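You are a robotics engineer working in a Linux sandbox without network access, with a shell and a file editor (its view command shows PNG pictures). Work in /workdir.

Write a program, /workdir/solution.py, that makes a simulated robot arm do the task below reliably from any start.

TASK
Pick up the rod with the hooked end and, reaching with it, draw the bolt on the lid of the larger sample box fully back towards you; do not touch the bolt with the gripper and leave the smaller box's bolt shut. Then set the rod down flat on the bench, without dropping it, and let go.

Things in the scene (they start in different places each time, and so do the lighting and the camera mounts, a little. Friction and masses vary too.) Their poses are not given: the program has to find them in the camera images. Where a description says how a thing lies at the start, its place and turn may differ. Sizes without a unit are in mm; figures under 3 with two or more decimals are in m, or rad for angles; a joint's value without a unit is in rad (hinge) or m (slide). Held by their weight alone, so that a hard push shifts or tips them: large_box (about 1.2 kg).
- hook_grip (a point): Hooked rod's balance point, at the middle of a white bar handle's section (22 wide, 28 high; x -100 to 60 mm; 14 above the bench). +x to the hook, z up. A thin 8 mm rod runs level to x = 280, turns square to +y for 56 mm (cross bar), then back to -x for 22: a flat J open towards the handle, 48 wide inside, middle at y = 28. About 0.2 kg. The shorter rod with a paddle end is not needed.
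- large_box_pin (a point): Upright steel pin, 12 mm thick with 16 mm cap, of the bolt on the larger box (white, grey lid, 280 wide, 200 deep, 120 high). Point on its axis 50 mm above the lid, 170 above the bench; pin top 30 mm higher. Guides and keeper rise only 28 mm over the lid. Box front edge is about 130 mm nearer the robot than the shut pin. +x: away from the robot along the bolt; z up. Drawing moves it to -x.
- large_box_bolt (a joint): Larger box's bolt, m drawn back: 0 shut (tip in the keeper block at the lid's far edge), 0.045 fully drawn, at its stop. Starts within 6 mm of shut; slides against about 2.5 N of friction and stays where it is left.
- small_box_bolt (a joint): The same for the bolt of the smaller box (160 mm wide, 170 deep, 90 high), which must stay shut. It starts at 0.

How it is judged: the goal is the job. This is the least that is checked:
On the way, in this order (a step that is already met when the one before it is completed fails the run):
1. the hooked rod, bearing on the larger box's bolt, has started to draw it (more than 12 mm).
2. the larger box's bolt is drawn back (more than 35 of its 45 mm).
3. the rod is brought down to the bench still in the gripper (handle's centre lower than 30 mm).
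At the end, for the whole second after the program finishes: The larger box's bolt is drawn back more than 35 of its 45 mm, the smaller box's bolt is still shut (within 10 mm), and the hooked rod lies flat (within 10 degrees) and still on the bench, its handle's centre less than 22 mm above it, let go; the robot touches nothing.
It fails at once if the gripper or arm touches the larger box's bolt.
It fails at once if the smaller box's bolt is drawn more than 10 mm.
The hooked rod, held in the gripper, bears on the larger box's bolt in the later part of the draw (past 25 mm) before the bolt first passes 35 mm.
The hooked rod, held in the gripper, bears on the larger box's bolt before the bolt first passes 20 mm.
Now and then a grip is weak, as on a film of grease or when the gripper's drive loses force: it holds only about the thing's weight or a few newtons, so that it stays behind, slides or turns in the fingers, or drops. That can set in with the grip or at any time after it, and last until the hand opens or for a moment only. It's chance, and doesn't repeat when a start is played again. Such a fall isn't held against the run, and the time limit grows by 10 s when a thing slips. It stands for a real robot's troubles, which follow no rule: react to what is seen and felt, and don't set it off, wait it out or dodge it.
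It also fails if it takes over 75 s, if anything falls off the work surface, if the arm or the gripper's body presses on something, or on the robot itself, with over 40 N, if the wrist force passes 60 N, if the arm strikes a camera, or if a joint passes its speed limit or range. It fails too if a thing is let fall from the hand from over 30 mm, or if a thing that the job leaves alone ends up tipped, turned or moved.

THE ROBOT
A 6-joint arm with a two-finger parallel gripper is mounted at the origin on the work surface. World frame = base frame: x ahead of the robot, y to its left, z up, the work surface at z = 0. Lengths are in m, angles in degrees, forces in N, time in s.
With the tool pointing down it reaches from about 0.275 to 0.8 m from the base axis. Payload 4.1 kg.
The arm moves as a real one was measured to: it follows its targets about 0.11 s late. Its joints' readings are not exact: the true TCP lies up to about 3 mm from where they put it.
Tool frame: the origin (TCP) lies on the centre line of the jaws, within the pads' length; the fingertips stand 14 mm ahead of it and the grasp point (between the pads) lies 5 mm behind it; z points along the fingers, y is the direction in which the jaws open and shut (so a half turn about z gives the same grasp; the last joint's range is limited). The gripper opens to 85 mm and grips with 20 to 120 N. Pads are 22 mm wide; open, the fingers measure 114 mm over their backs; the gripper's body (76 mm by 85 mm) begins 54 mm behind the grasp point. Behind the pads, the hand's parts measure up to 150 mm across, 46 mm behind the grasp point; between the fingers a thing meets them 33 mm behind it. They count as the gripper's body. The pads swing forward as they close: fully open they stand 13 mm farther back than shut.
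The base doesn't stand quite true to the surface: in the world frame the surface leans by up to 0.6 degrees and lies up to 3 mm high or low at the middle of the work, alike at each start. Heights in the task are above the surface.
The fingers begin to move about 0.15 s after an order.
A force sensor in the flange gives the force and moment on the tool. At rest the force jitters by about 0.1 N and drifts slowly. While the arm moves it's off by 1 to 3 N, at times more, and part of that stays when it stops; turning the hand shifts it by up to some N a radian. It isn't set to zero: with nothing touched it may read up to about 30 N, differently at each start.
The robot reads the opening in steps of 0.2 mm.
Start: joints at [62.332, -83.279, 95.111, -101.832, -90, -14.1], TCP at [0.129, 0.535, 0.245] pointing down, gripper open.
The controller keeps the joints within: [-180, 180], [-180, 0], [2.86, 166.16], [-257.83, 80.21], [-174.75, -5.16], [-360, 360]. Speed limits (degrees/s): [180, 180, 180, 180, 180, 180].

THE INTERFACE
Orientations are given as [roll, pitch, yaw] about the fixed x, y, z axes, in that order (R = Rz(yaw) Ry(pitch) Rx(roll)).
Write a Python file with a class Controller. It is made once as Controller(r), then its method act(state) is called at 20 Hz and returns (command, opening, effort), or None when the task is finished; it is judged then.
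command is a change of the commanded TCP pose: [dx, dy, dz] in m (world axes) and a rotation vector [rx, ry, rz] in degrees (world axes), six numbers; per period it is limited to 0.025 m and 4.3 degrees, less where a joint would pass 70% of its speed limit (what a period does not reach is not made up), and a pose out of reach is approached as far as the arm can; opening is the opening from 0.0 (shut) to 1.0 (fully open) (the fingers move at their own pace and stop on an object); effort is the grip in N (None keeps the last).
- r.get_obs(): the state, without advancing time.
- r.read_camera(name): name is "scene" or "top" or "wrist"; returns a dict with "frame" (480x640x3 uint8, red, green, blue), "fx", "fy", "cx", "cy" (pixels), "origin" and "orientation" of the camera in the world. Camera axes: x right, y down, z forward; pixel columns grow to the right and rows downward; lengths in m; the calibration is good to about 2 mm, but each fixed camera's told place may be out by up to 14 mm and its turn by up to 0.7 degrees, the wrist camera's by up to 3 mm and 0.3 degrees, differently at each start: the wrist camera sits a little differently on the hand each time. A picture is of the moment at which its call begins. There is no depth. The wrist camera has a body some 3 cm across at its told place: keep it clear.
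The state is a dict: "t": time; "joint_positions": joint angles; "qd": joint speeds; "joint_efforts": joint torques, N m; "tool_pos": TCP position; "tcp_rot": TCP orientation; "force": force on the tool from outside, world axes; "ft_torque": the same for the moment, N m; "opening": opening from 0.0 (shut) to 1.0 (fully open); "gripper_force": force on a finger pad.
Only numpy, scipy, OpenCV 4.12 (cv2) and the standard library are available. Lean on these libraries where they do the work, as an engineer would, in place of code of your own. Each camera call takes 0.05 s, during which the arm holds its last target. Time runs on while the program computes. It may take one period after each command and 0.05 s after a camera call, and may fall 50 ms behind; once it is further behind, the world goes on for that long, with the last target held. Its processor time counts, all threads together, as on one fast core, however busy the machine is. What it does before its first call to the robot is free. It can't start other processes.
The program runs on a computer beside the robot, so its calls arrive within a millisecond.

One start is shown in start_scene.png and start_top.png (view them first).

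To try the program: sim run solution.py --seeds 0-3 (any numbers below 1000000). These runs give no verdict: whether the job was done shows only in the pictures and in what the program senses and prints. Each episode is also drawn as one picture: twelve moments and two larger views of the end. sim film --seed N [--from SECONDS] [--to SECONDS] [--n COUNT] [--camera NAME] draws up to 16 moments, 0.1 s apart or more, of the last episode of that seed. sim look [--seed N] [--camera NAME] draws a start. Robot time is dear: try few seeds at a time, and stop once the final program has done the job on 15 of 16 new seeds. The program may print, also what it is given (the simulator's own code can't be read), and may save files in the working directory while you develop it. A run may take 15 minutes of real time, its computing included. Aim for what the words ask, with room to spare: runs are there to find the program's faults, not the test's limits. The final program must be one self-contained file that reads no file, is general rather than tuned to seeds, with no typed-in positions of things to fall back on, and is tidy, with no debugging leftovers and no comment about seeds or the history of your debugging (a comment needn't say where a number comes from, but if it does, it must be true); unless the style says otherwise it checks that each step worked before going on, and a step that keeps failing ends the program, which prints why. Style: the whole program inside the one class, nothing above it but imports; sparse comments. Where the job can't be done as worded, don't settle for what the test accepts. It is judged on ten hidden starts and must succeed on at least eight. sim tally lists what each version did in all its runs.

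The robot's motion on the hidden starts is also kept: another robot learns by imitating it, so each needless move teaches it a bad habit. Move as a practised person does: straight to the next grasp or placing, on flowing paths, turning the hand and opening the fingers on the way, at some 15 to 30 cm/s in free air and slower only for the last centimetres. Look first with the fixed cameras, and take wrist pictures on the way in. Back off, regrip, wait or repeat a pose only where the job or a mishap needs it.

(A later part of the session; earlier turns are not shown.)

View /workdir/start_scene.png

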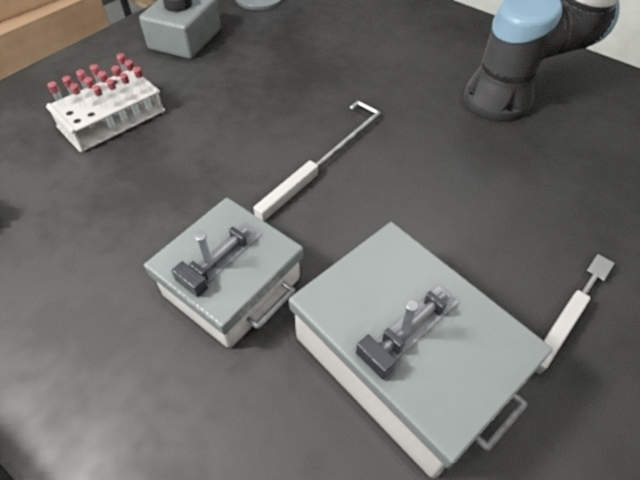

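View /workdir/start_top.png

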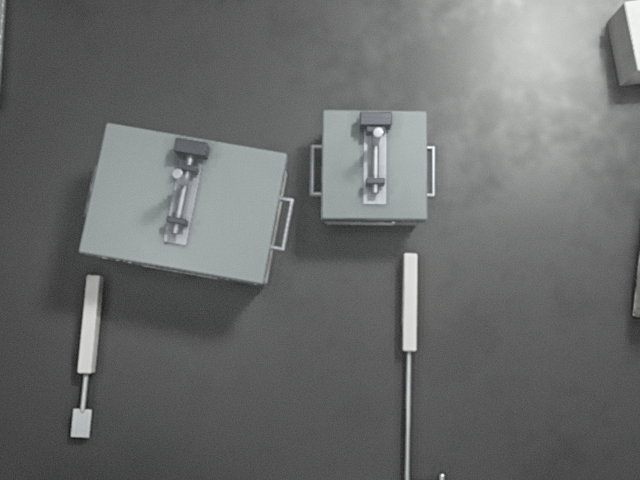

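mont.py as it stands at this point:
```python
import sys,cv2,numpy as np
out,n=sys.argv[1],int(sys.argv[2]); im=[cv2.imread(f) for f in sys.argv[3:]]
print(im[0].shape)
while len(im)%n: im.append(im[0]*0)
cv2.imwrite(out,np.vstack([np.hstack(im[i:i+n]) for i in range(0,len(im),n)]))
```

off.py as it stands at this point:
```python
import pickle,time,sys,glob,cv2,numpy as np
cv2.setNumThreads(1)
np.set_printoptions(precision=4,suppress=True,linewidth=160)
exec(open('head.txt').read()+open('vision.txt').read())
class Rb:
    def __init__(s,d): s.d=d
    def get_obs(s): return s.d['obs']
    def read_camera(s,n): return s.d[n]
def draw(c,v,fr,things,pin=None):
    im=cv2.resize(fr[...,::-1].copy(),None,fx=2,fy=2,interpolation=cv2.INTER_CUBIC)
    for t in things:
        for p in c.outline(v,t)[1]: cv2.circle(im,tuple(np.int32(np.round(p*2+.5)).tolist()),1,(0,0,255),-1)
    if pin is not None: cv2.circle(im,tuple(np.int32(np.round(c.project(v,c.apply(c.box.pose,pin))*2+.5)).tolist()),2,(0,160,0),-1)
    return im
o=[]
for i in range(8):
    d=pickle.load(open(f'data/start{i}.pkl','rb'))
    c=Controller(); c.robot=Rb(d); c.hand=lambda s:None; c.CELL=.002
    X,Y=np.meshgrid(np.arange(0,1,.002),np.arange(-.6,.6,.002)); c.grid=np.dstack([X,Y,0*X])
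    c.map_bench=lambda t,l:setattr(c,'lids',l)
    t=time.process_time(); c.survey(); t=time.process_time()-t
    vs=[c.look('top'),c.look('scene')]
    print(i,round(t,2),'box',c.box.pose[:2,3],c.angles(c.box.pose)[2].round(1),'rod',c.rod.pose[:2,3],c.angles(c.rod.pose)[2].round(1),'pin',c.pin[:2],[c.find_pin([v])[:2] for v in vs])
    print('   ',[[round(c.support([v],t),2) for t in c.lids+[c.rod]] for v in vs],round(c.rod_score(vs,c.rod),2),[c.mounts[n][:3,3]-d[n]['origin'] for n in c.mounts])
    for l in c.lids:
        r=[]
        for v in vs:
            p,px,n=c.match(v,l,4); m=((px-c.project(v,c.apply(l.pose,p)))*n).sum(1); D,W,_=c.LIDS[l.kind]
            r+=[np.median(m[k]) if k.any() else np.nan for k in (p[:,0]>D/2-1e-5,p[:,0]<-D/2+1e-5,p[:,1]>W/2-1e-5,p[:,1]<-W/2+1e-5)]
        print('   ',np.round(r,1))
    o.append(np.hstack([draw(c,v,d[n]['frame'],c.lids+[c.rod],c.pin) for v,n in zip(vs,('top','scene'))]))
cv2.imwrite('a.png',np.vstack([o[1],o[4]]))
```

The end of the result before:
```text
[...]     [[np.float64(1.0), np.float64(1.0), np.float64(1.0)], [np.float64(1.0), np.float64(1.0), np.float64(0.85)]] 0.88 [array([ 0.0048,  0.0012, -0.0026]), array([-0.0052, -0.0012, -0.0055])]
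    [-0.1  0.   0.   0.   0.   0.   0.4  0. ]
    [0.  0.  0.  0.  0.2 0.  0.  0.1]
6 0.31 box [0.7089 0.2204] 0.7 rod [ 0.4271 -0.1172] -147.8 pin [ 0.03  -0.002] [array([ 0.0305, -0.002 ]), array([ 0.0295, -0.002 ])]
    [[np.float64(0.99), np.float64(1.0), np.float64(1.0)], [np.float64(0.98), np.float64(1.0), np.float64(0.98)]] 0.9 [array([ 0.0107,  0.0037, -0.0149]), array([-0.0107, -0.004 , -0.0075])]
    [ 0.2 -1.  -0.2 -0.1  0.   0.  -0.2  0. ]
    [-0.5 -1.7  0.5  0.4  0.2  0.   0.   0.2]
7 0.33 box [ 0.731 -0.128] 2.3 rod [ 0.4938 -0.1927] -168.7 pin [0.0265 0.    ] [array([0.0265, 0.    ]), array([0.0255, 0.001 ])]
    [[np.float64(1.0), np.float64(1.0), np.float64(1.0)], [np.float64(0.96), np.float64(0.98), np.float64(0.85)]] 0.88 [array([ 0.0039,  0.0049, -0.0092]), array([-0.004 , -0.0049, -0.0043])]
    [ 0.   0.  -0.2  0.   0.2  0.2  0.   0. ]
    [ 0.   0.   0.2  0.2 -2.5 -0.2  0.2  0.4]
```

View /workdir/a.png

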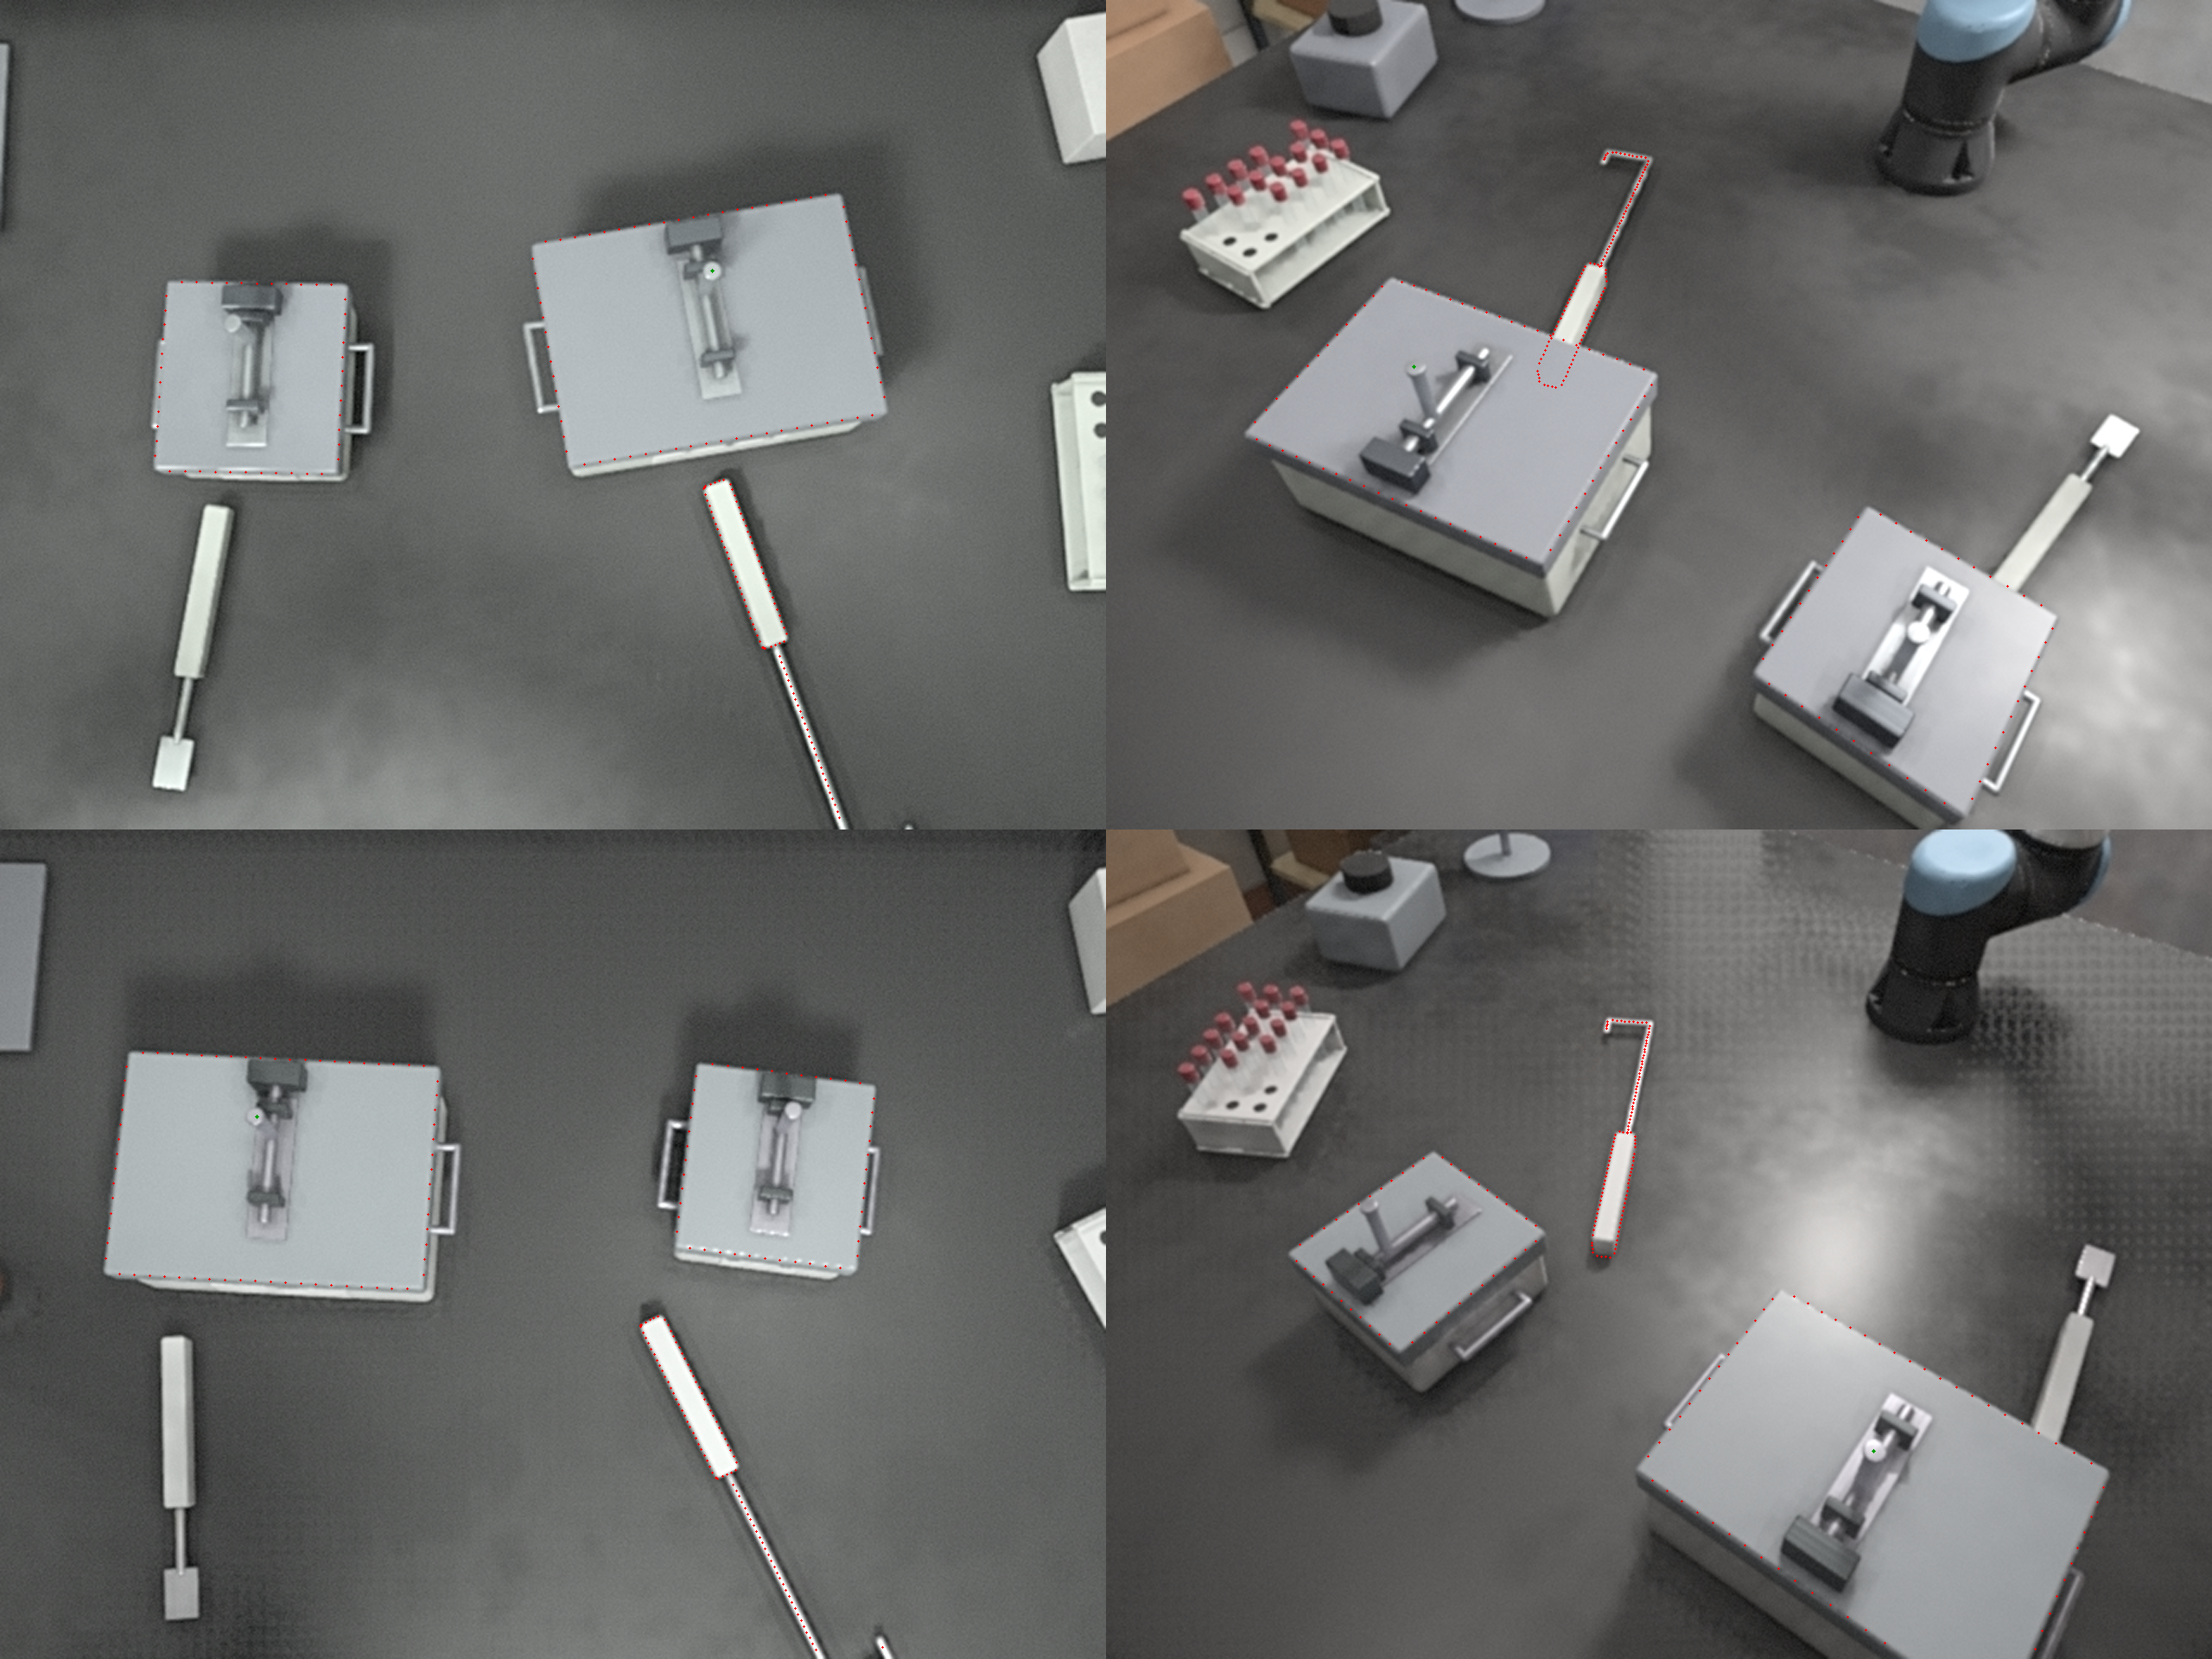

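```bash
cd /workdir; sed -i 's/(0.204, 0.284, 0.120), "small": (0.174, 0.164/(0.206, 0.286, 0.120), "small": (0.176, 0.166/' head.txt
sed -e 's/for i in range(8)/for i in [3]/; s/o\[1\],o\[4\]/o[0]/' -e "s/open('vision.txt').read()/open('vision.txt').read().replace('                if self.support(views, shaft,','                print(guess[:3,3],self.angles(guess),shaft.pose[:3,3],self.angles(shaft.pose),[[round(float(self.support([v],shaft,s)),2) for s in((-1,.06),(.06,.17),(.17,.279),(.279,1))] for v in views])\\\\n                if self.support(views, shaft,').replace('        taken = []','        taken=[];cv2.imwrite(\"b%d.png\"%(view is self.v0),plan)').replace('        lids = [self','        self.v0=top;lids = [self')/" off.py > off3.py; python3 off3.py; python3 mont.py b.png 2 b1.png b0.png
```

View /workdir/b.png

```text
[ 0.54  -0.217  0.014] [0. 0. 0.] [ 0.5398 -0.2151  0.0222] [-0.1031 -8.1463  1.8893] [[0.93, 0.0, 0.09, 0.2], [0.78, 0.65, 0.27, 0.9]]
[ 0.5   -0.217  0.014] [  0.   0. 180.] [ 0.5008 -0.2167  0.0152] [  0.0024  -0.3104 179.2043] [[1.0, 1.0, 1.0, 0.0], [0.72, 1.0, 0.95, 0.8]]
[0.518  0.3468 0.014 ] [  0.      0.    -10.204] [0.519  0.341  0.0249] [ -0.0019   0.6659 -10.0467] [[0.98, 0.0, 0.0, 0.0], [0.92, 0.0, 0.0, 0.0]]
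[0.4785 0.3539 0.014 ] [  0.      0.    169.796] [0.4797 0.3481 0.0249] [ -0.0001   0.2806 169.7238] [[0.93, 0.53, 0.0, 0.0], [1.0, 0.47, 0.0, 0.0]]
3 0.43 box [ 0.728  -0.1441] 2.9 rod [ 0.5019 -0.2125] 179.3 pin [ 0.029 -0.001] [array([ 0.0295, -0.001 ]), array([ 0.0275, -0.001 ])]
    [[np.float64(1.0), np.float64(1.0), np.float64(1.0)], [np.float64(1.0), np.float64(1.0), np.float64(0.84)]] 0.87 [array([-0.0008,  0.0001, -0.0048]), array([ 0.0006, -0.0007,  0.0062])]
    [ 0.  -0.1  0.   0.2 -0.2  0.   0.   0. ]
    [-0.2  0.2 -0.2 -0.2  0.2  0.   0.5  0.5]
(600, 500, 3)
[ WARN:0@0.013] global loadsave.cpp:275 findDecoder imread_('b0.png'): can't open/read file: check file path/integrity
Traceback (most recent call last):
  File "/workdir/mont.py", line 5, in <module>
    cv2.imwrite(out,np.vstack([np.hstack(im[i:i+n]) for i in range(0,len(im),n)]))
                               ~~~~~~~~~^^^^^^^^^^^
ValueError: all the input arrays must have same number of dimensions, but the array at index 0 has 3 dimension(s) and the array at index 1 has 1 dimension(s)
```

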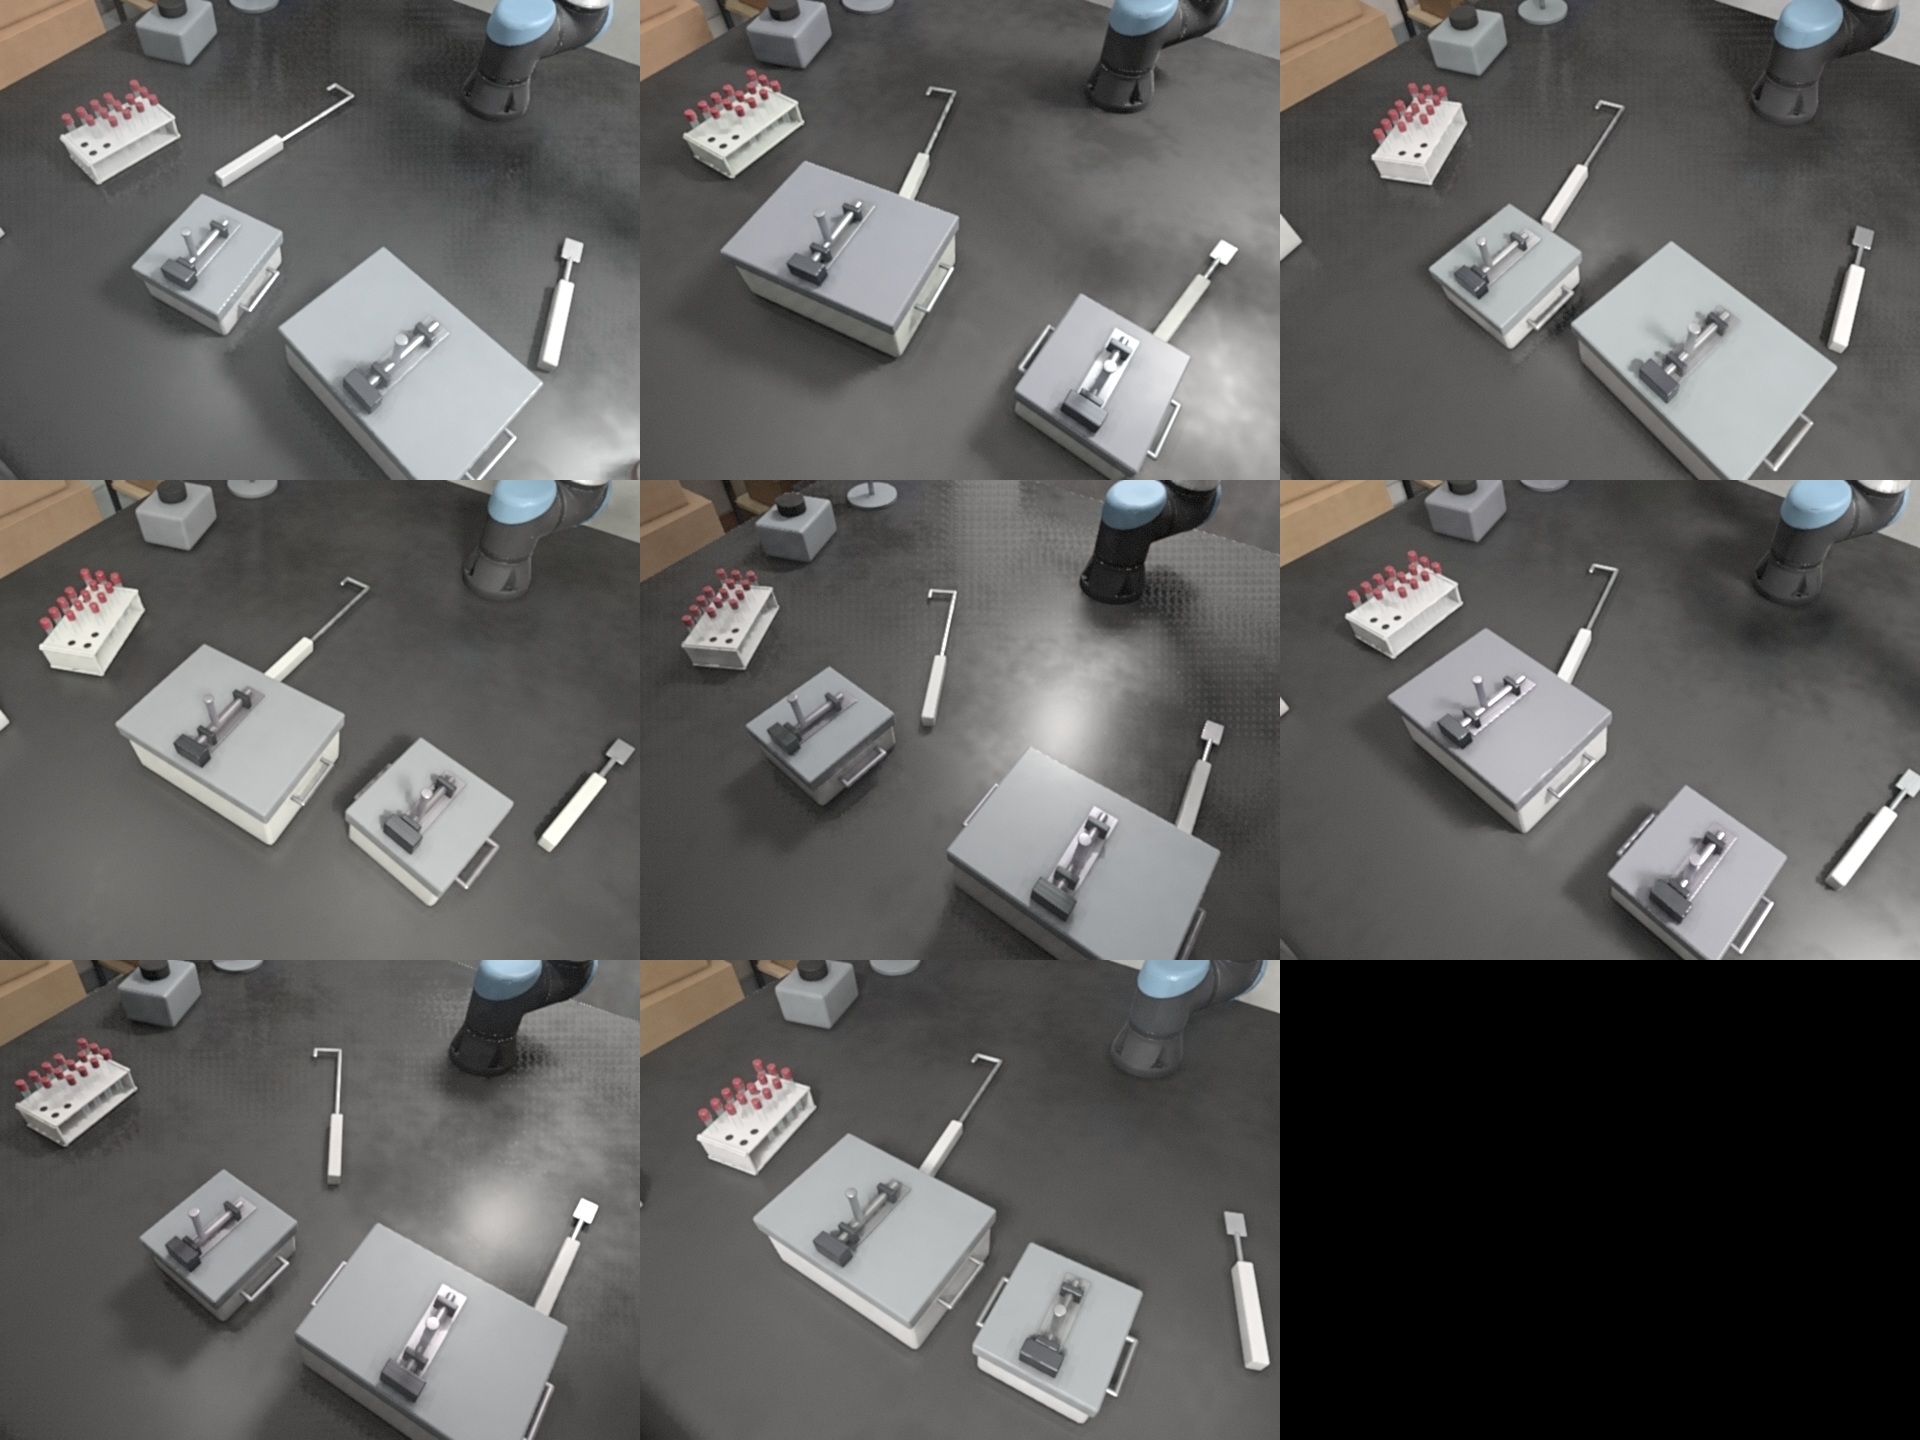

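```bash
cd /workdir; python3 - <<'E'
s=open('vision.txt').read()
s=s.replace('''        """Support for the worst of handle, outer shaft and hook."""
        return min(self.support(views, rod, span) for span in ((-1, 0.062), (0.17, 0.279), (0.279, 1)))
''','''        spans = (-1, 0.062), (0.062, 0.17), (0.17, 0.279), (0.279, 1)
        return np.average([self.support(views, rod, span) for span in spans], weights=(2, 2, 2, 1))
''').replace("score > 0.7 for","score > 0.82 for").replace("score > 0.45 else","score > 0.68 else").replace("max(10, sum","max(8, sum")
open('vision.txt','w').write(s)
E
cat > motion.txt <<'E'
    PERIOD, SMOOTHING = 0.05, 7
    FAST, SLOW, TURN_RATE = 0.28, 0.06, 78.0
    GRIP, AJAR = 70.0, 0.68
    GRASP_RISE = 0.007  # TCP above the handle's axis, which keeps the fingertips off the bench
    HOOK_HEIGHT, CARRY_HEIGHT = 0.170, 0.228
    CELL = 0.002

    class Mishap(Exception):
        pass

    def __init__(self, r):
        x, y = np.meshgrid(np.arange(0, 1, self.CELL), np.arange(-0.6, 0.6, self.CELL))
        self.grid = np.dstack([x, y, 0 * x])
        self.robot = r
        self.state = r.get_obs()
        self.commanded = self.hand(self.state)
        self.halt(self.commanded)
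        self.opening = self.state["opening"]
        self.grip_width = None
        self.script = self.job()

    def act(self, state):
        self.state = state
        try:
            next(self.script)
        except StopIteration:
            return None
        except self.Mishap as reason:
            print(f"Giving up: {reason}")
            return None
        return self.step(), self.opening, self.GRIP

    # ---- the job ----

    def job(self):
        self.survey()
        yield from self.pick_up()
        yield from self.hook_pin()
        yield from self.draw_bolt()
        yield from self.set_down()

    def pick_up(self):
        def aim():
            grasp = self.rod.pose @ self.pose((0, 0, self.GRASP_RISE))
            return [(self.raised(grasp, 0.13), self.FAST), (self.raised(grasp, 0.015), 0.2), (grasp, self.SLOW)]

        self.opening = self.AJAR
        self.follow(aim())
        for distance in (0.21, 0.115):
            while np.linalg.norm(self.state["tool_pos"] - self.rod.pose[:3, 3]) > distance:
                yield
            self.sight_rod()
            self.follow(aim()[-max(len(self.route), 1):])
        yield from self.arrive()
        self.opening = 0.0
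        yield from self.fingers()
        self.grip_width = self.state["opening"]
        self.held = np.linalg.inv(self.hand(self.state)) @ self.rod.pose

    def sight_rod(self):
        wrist = self.look("wrist")
        seen = SimpleNamespace(kind="rod", pose=self.rod.pose)
        self.adjust([wrist], [seen], [(seen, self.FLAT)], 6, search=30)
        self.adjust([wrist], [seen], [(seen, (0.01, 0.01, 0.002, 0, 0, 0.05))], 5)
        if self.support([wrist], seen, (-1, 0.062)) < 0.5:
            return
        shift = seen.pose[:3, 3] - self.rod.pose[:3, 3]
        for pose in (self.box.pose, *self.mounts.values()):
            pose[:3, 3] += shift
        self.rod = seen

    def hand_at_pin(self, x, height):
        """Hand pose that puts the cross bar's inner face at x in the lid's frame, centred on the bolt."""
        rod = self.box.pose @ self.pose((x - 0.276, -0.028, height - self.LIDS["large"][2]))
        return rod @ np.linalg.inv(self.held)

    def hook_pin(self):
        hover = self.hand_at_pin(self.pin[0] + 0.024, self.CARRY_HEIGHT)
        start, end = self.vector(self.commanded), self.vector(hover)
        high = start + 0.35 * (end - start)
        self.follow([(self.raised(self.commanded, 0.11), 0.22),
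                     (self.pose((*high[:2], end[2]), high[3:]), self.FAST), (hover, self.FAST)])
        while self.route:
            yield
        yield from self.wait(0.15)
        views = yield from self.look_both()
        self.held = self.rod_in_hand(views)
        self.follow([(self.hand_at_pin(self.pin[0] + 0.022, self.HOOK_HEIGHT), 0.13)])
        yield from self.arrive()

    def look_both(self):
        views = []
        for name in ("top", "scene"):
            views.append(self.look(name))
            yield
        return views

    def rod_in_hand(self, views):
        views = [SimpleNamespace(**{**vars(v), "pose": np.linalg.inv(v.hand) @ v.pose}) for v in views]
        rod = SimpleNamespace(kind="rod", pose=self.held)
        for reach in (10, 4):
            self.adjust(views, [rod], [(rod, (0.01, 0.004, 0.004, 0, 0.03, 0.01))], reach)
        return rod.pose

    def draw_bolt(self):
        stop = self.PIN_SHUT - self.STROKE + 0.006
        self.follow([(self.hand_at_pin(stop + 0.005, self.HOOK_HEIGHT), self.SLOW),
                     (self.hand_at_pin(stop - 0.003, self.HOOK_HEIGHT), 0.012)])
        yield from self.arrive()
        views = yield from self.look_both()
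        self.pin = self.find_pin(views)
        self.rod_in_hand(views)

    def set_down(self):
        clear = self.pin[0] + 0.017
        above = self.hand_at_pin(clear, self.CARRY_HEIGHT)
        self.follow([(self.hand_at_pin(clear, self.HOOK_HEIGHT + 0.004), self.SLOW), (above, 0.18)])
        yield
        rest = self.free_spot(above) @ self.pose((0, 0, self.GRASP_RISE))
        while self.route:
            yield
        yield from self.wait(0.15)
        self.follow([(self.raised(rest, self.CARRY_HEIGHT - 0.014), self.FAST),
                     (self.raised(rest, 0.012), self.FAST), (self.raised(rest, 0), 0.025)])
        yield from self.arrive()
        self.opening = self.AJAR
        yield from self.fingers()
        self.follow([(self.raised(self.commanded, 0.07), 0.2)])
        yield from self.arrive()

    def map_bench(self, top, lids):
        """Distance from each bench cell to the nearest thing other than the hooked rod."""
        taken = cv2.Canny(self.plan_view(top, 0), 60, 120)
        pixels = self.project(top, self.grid)

        def cells(points):
            return np.int32((points[:, :2] - self.grid[0, 0, :2]) / self.CELL)

        cv2.polylines(taken, [cells(self.apply(self.rod.pose, [(-0.1, 0, 0), *self.WIRE]))], False, 0, 32)
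        taken[np.any((pixels < 0) | (pixels > top.grey.shape[::-1]), axis=2)] = 255
        for lid in lids:
            depth, width, _ = self.LIDS[lid.kind]
            corners = np.array([(1, 1, 0), (1, -1, 0), (-1, -1, 0), (-1, 1, 0)]) * (depth / 2, width / 2, 0)
            cv2.fillConvexPoly(taken, cells(self.apply(lid.pose, corners)), 255)
        self.room = cv2.distanceTransform(255 - taken, cv2.DIST_L2, 5) * self.CELL

    def free_spot(self, hand):
        """The resting pose for the rod that is quickest to reach and has room around it."""
        x0, y0, _, _, _, yaw0 = self.vector(hand)
        x, y, yaw = (a.ravel() for a in np.meshgrid(
            np.arange(0.3, 0.6, 0.02), np.arange(-0.36, 0.37, 0.03), np.arange(170, 460, 10)))
        spine = np.r_[np.linspace(-0.1, 0.28, 11), 0.28 + 0.056j]
        spots = (x + 1j * y)[:, None] + np.exp(1j * np.radians(yaw))[:, None] * spine
        cells = np.float32((np.dstack([spots.real, spots.imag]) - self.grid[0, 0, :2]) / self.CELL)
        room = cv2.remap(self.room, cells, None, cv2.INTER_NEAREST)
        lack = np.maximum(np.where(abs(spine) < 0.04, 0.09, 0.045) - room, 0).max(1)
        lack += np.maximum(0.34 - np.hypot(x, y), 0)
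        best = np.argmin(np.hypot(np.hypot(x - x0, y - y0) / self.FAST, (yaw - yaw0) / self.TURN_RATE) + 200 * lack)
        return self.pose((x[best], y[best], self.box.pose[2, 3] - 0.106), (0, 0, yaw[best]))

    # ---- motion ----

    def hand(self, state):
        return self.pose(state["tool_pos"], state["tcp_rot"]) @ np.diag([-1.0, 1, -1, 1])

    def vector(self, T):
        """Position and angles; the yaw is unwrapped so that the hook swings round on the robot's right."""
        roll, pitch, yaw = self.angles(T)
        return np.r_[T[:3, 3], roll, pitch, (yaw - 110) % 360 + 110]

    def raised(self, T, height):
        return self.pose((0, 0, height)) @ T

    def follow(self, legs):
        self.route = deque((self.vector(T), speed) for T, speed in legs)

    def halt(self, T):
        self.route = deque()
        self.trail = deque([self.vector(T)] * self.SMOOTHING, self.SMOOTHING)

    def step(self):
        """Advances a lead point along the route; the hand follows its running mean, which rounds the corners."""
        lead, time = self.trail[-1], self.PERIOD
        while self.route and time > 0:
            goal, speed = self.route[0]
            gap = goal - lead
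            needed = max(np.linalg.norm(gap[:3]) / speed, np.linalg.norm(gap[3:]) / self.TURN_RATE)
            lead = self.route.popleft()[0] if needed <= time else lead + gap * time / needed
            time -= needed
        self.trail.append(lead)
        mean = np.mean(self.trail, axis=0)
        before, self.commanded = self.commanded, self.pose(mean[:3], mean[3:])
        turn = Rotation.from_matrix(self.commanded[:3, :3] @ before[:3, :3].T).as_rotvec(degrees=True)
        return np.r_[mean[:3] - before[:3, 3], turn]

    def moving(self):
        return bool(self.route) or not np.allclose(self.trail[0], self.trail[-1], rtol=0, atol=1e-6)

    def wait(self, seconds):
        for _ in range(round(seconds / self.PERIOD)):
            yield

    def arrive(self):
        while self.moving():
            yield

    def fingers(self):
        yield from self.wait(0.3)
        for _ in range(30):
            before = self.state["opening"]
            yield
            if abs(self.state["opening"] - before) < 0.004:
                return

E
cat head.txt motion.txt vision.txt > solution.py
cat > mkdev.py <<'E'
import sys
tail='''

import pickle,time,os
np.set_printoptions(precision=4,suppress=True,linewidth=170)
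Base=Controller
class Rec:
    def __init__(s,r): s.r=r; s.shots=[]
    def get_obs(s): s.o=s.r.get_obs(); return s.o
    def read_camera(s,n):
        c=s.r.read_camera(n); s.shots.append((n,s.o,c)); return c
class Controller(Base):
    def __init__(s,r):
        s.log=[]; s.tag='%d_%d'%(time.time()%100000,os.getpid()%1000); s.ph=''; s.mem={}
        super().__init__(Rec(r)); s.tag+='_%d'%abs(s.state['force'][0]*100); print('tag',s.tag)
    def phase(s):
        g=s.script; n=[]
        while g is not None and getattr(g,'gi_frame',None): n.append(g.gi_code.co_name); g=g.gi_yieldfrom
        return '/'.join(n[1:])
    def fault(s,st,o): return o
    def act(s,st):
        try: o=super().act(st)
        except Exception:
            import traceback; print(traceback.format_exc()); o=None
        p=s.phase()
        if p.split('/')[0]!=s.ph: s.ph=p.split('/')[0]; s.t0=st['t']; print('%.2f'%st['t'],s.ph)
        s.log.append((st,p,s.commanded.copy()))
        if o is None: pickle.dump((s.log,s.robot.shots,{k:v for k,v in vars(s).items() if k in('box','rod','mounts','held','pin','room')}),open('/workdir/data/r_%s.pkl'%s.tag,'wb'))
        return o and s.fault(st,o)
    def find_pin(s,v):
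        p=super().find_pin(v); print('   pin',p[:2]); return p
    def sight_rod(s,*a):
        b=s.rod.pose.copy(); t=time.process_time(); o=super().sight_rod(*a); print('   sight',s.vector(s.rod.pose)-s.vector(b),round(time.process_time()-t,3)); return o
    def rod_in_hand(s,v):
        t=time.process_time(); o=super().rod_in_hand(v); print('   held',None if o is None else (o[:3,3],s.angles(o).round(1)),round(time.process_time()-t,3)); return o
'''
open('dev.py','w').write(open('solution.py').read()+tail+(open(sys.argv[1]).read() if sys.argv[1:] else ''))
E
python3 off.py | grep box; python3 mkdev.py; sim run dev.py --seeds 0-1
```

```text
0 0.48 box [0.7184 0.1762] -12.0 rod [ 0.4759 -0.3075] 170.6 pin [0.0245 0.    ] [array([0.0255, 0.    ]), array([0.024, 0.001])]
1 0.5 box [ 0.7119 -0.1674] 8.5 rod [ 0.4873 -0.2128] -161.9 pin [ 0.03  -0.001] [array([ 0.03 , -0.001]), array([ 0.031, -0.001])]
2 0.49 box [0.7125 0.1758] -9.8 rod [ 0.521  -0.2117] -166.6 pin [0.0255 0.    ] [array([ 0.0265, -0.002 ]), array([0.025, 0.   ])]
3 0.52 box [ 0.728  -0.1441] 2.9 rod [ 0.5019 -0.2125] 179.3 pin [ 0.029 -0.001] [array([ 0.0295, -0.001 ]), array([ 0.0275, -0.001 ])]
4 0.55 box [0.698  0.2449] -2.2 rod [ 0.4861 -0.1482] -153.1 pin [ 0.0275 -0.002 ] [array([ 0.0285, -0.001 ]), array([ 0.027, -0.003])]
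5 0.68 box [ 0.7238 -0.1774] -2.1 rod [ 0.4908 -0.2193] -159.9 pin [0.0235 0.001 ] [array([ 0.024, -0.001]), array([0.0235, 0.001 ])]
6 0.55 box [0.7075 0.2203] 0.6 rod [ 0.4234 -0.1201] -147.8 pin [ 0.03  -0.002] [array([ 0.0315, -0.001 ]), array([ 0.0295, -0.002 ])]
7 0.56 box [ 0.7334 -0.1272] 2.3 rod [ 0.4944 -0.1917] -168.7 pin [0.026 0.   ] [array([0.0265, 0.    ]), array([0.0255, 0.    ])]
seed 0: ran (16.38 s, 0.28 s of it while the program computed)
  peaks (forces smoothed over 0.04 s; joint_speed as a share of its limit): {'wrist_N': 31.79, 'joint_speed': 0.32}
  printed:
    tag 87871_690_604
       pin [0.0245 0.    ]
    0.00 pick_up
       sight [-0.0056  0.0021 -0.0065  0.      0.     -0.0175] 0.018
       sight [ 0.0021  0.0027  0.0037  0.      0.     -0.28  ] 0.016
    5.38 hook_pin
       held (array([-0.    ,  0.0023, -0.0081]), array([-0. , -0.8,  0.2])) 0.015
    9.28 draw_bolt
       pin [-0.017  0.   ]
       held (array([ 0.0004,  0.0031, -0.0077]), array([-0. , -0.7,  0.2])) 0.012
    11.33 set_down
    15.08 
seed 1: ran (16.22 s, 0.32 s of it while the program computed)
  peaks (forces smoothed over 0.04 s; joint_speed as a share of its limit): {'wrist_N': 18.49, 'joint_speed': 0.43}
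  printed:
    tag 87871_689_174
       pin [ 0.03  -0.001]
    0.00 pick_up
       sight [ 0.0133  0.0048 -0.004   0.      0.     -0.0727] 0.018
       sight [-0.0162 -0.0036  0.0016  0.      0.     -0.578 ] 0.016
    5.17 hook_pin
       held (array([-0.0049,  0.0018, -0.0062]), array([-0. , -0.3,  0.6])) 0.013
    9.02 draw_bolt
       pin [-0.0175 -0.001 ]
       held (array([-0.005 ,  0.0021, -0.0062]), array([-0. , -0.5,  0.9])) 0.019
    11.12 set_down
    14.92 
seed 0 drawn, picture: /workdir/pics/film_10_0.png
seed 1 drawn, picture: /workdir/pics/film_10_1.png
2 run
```

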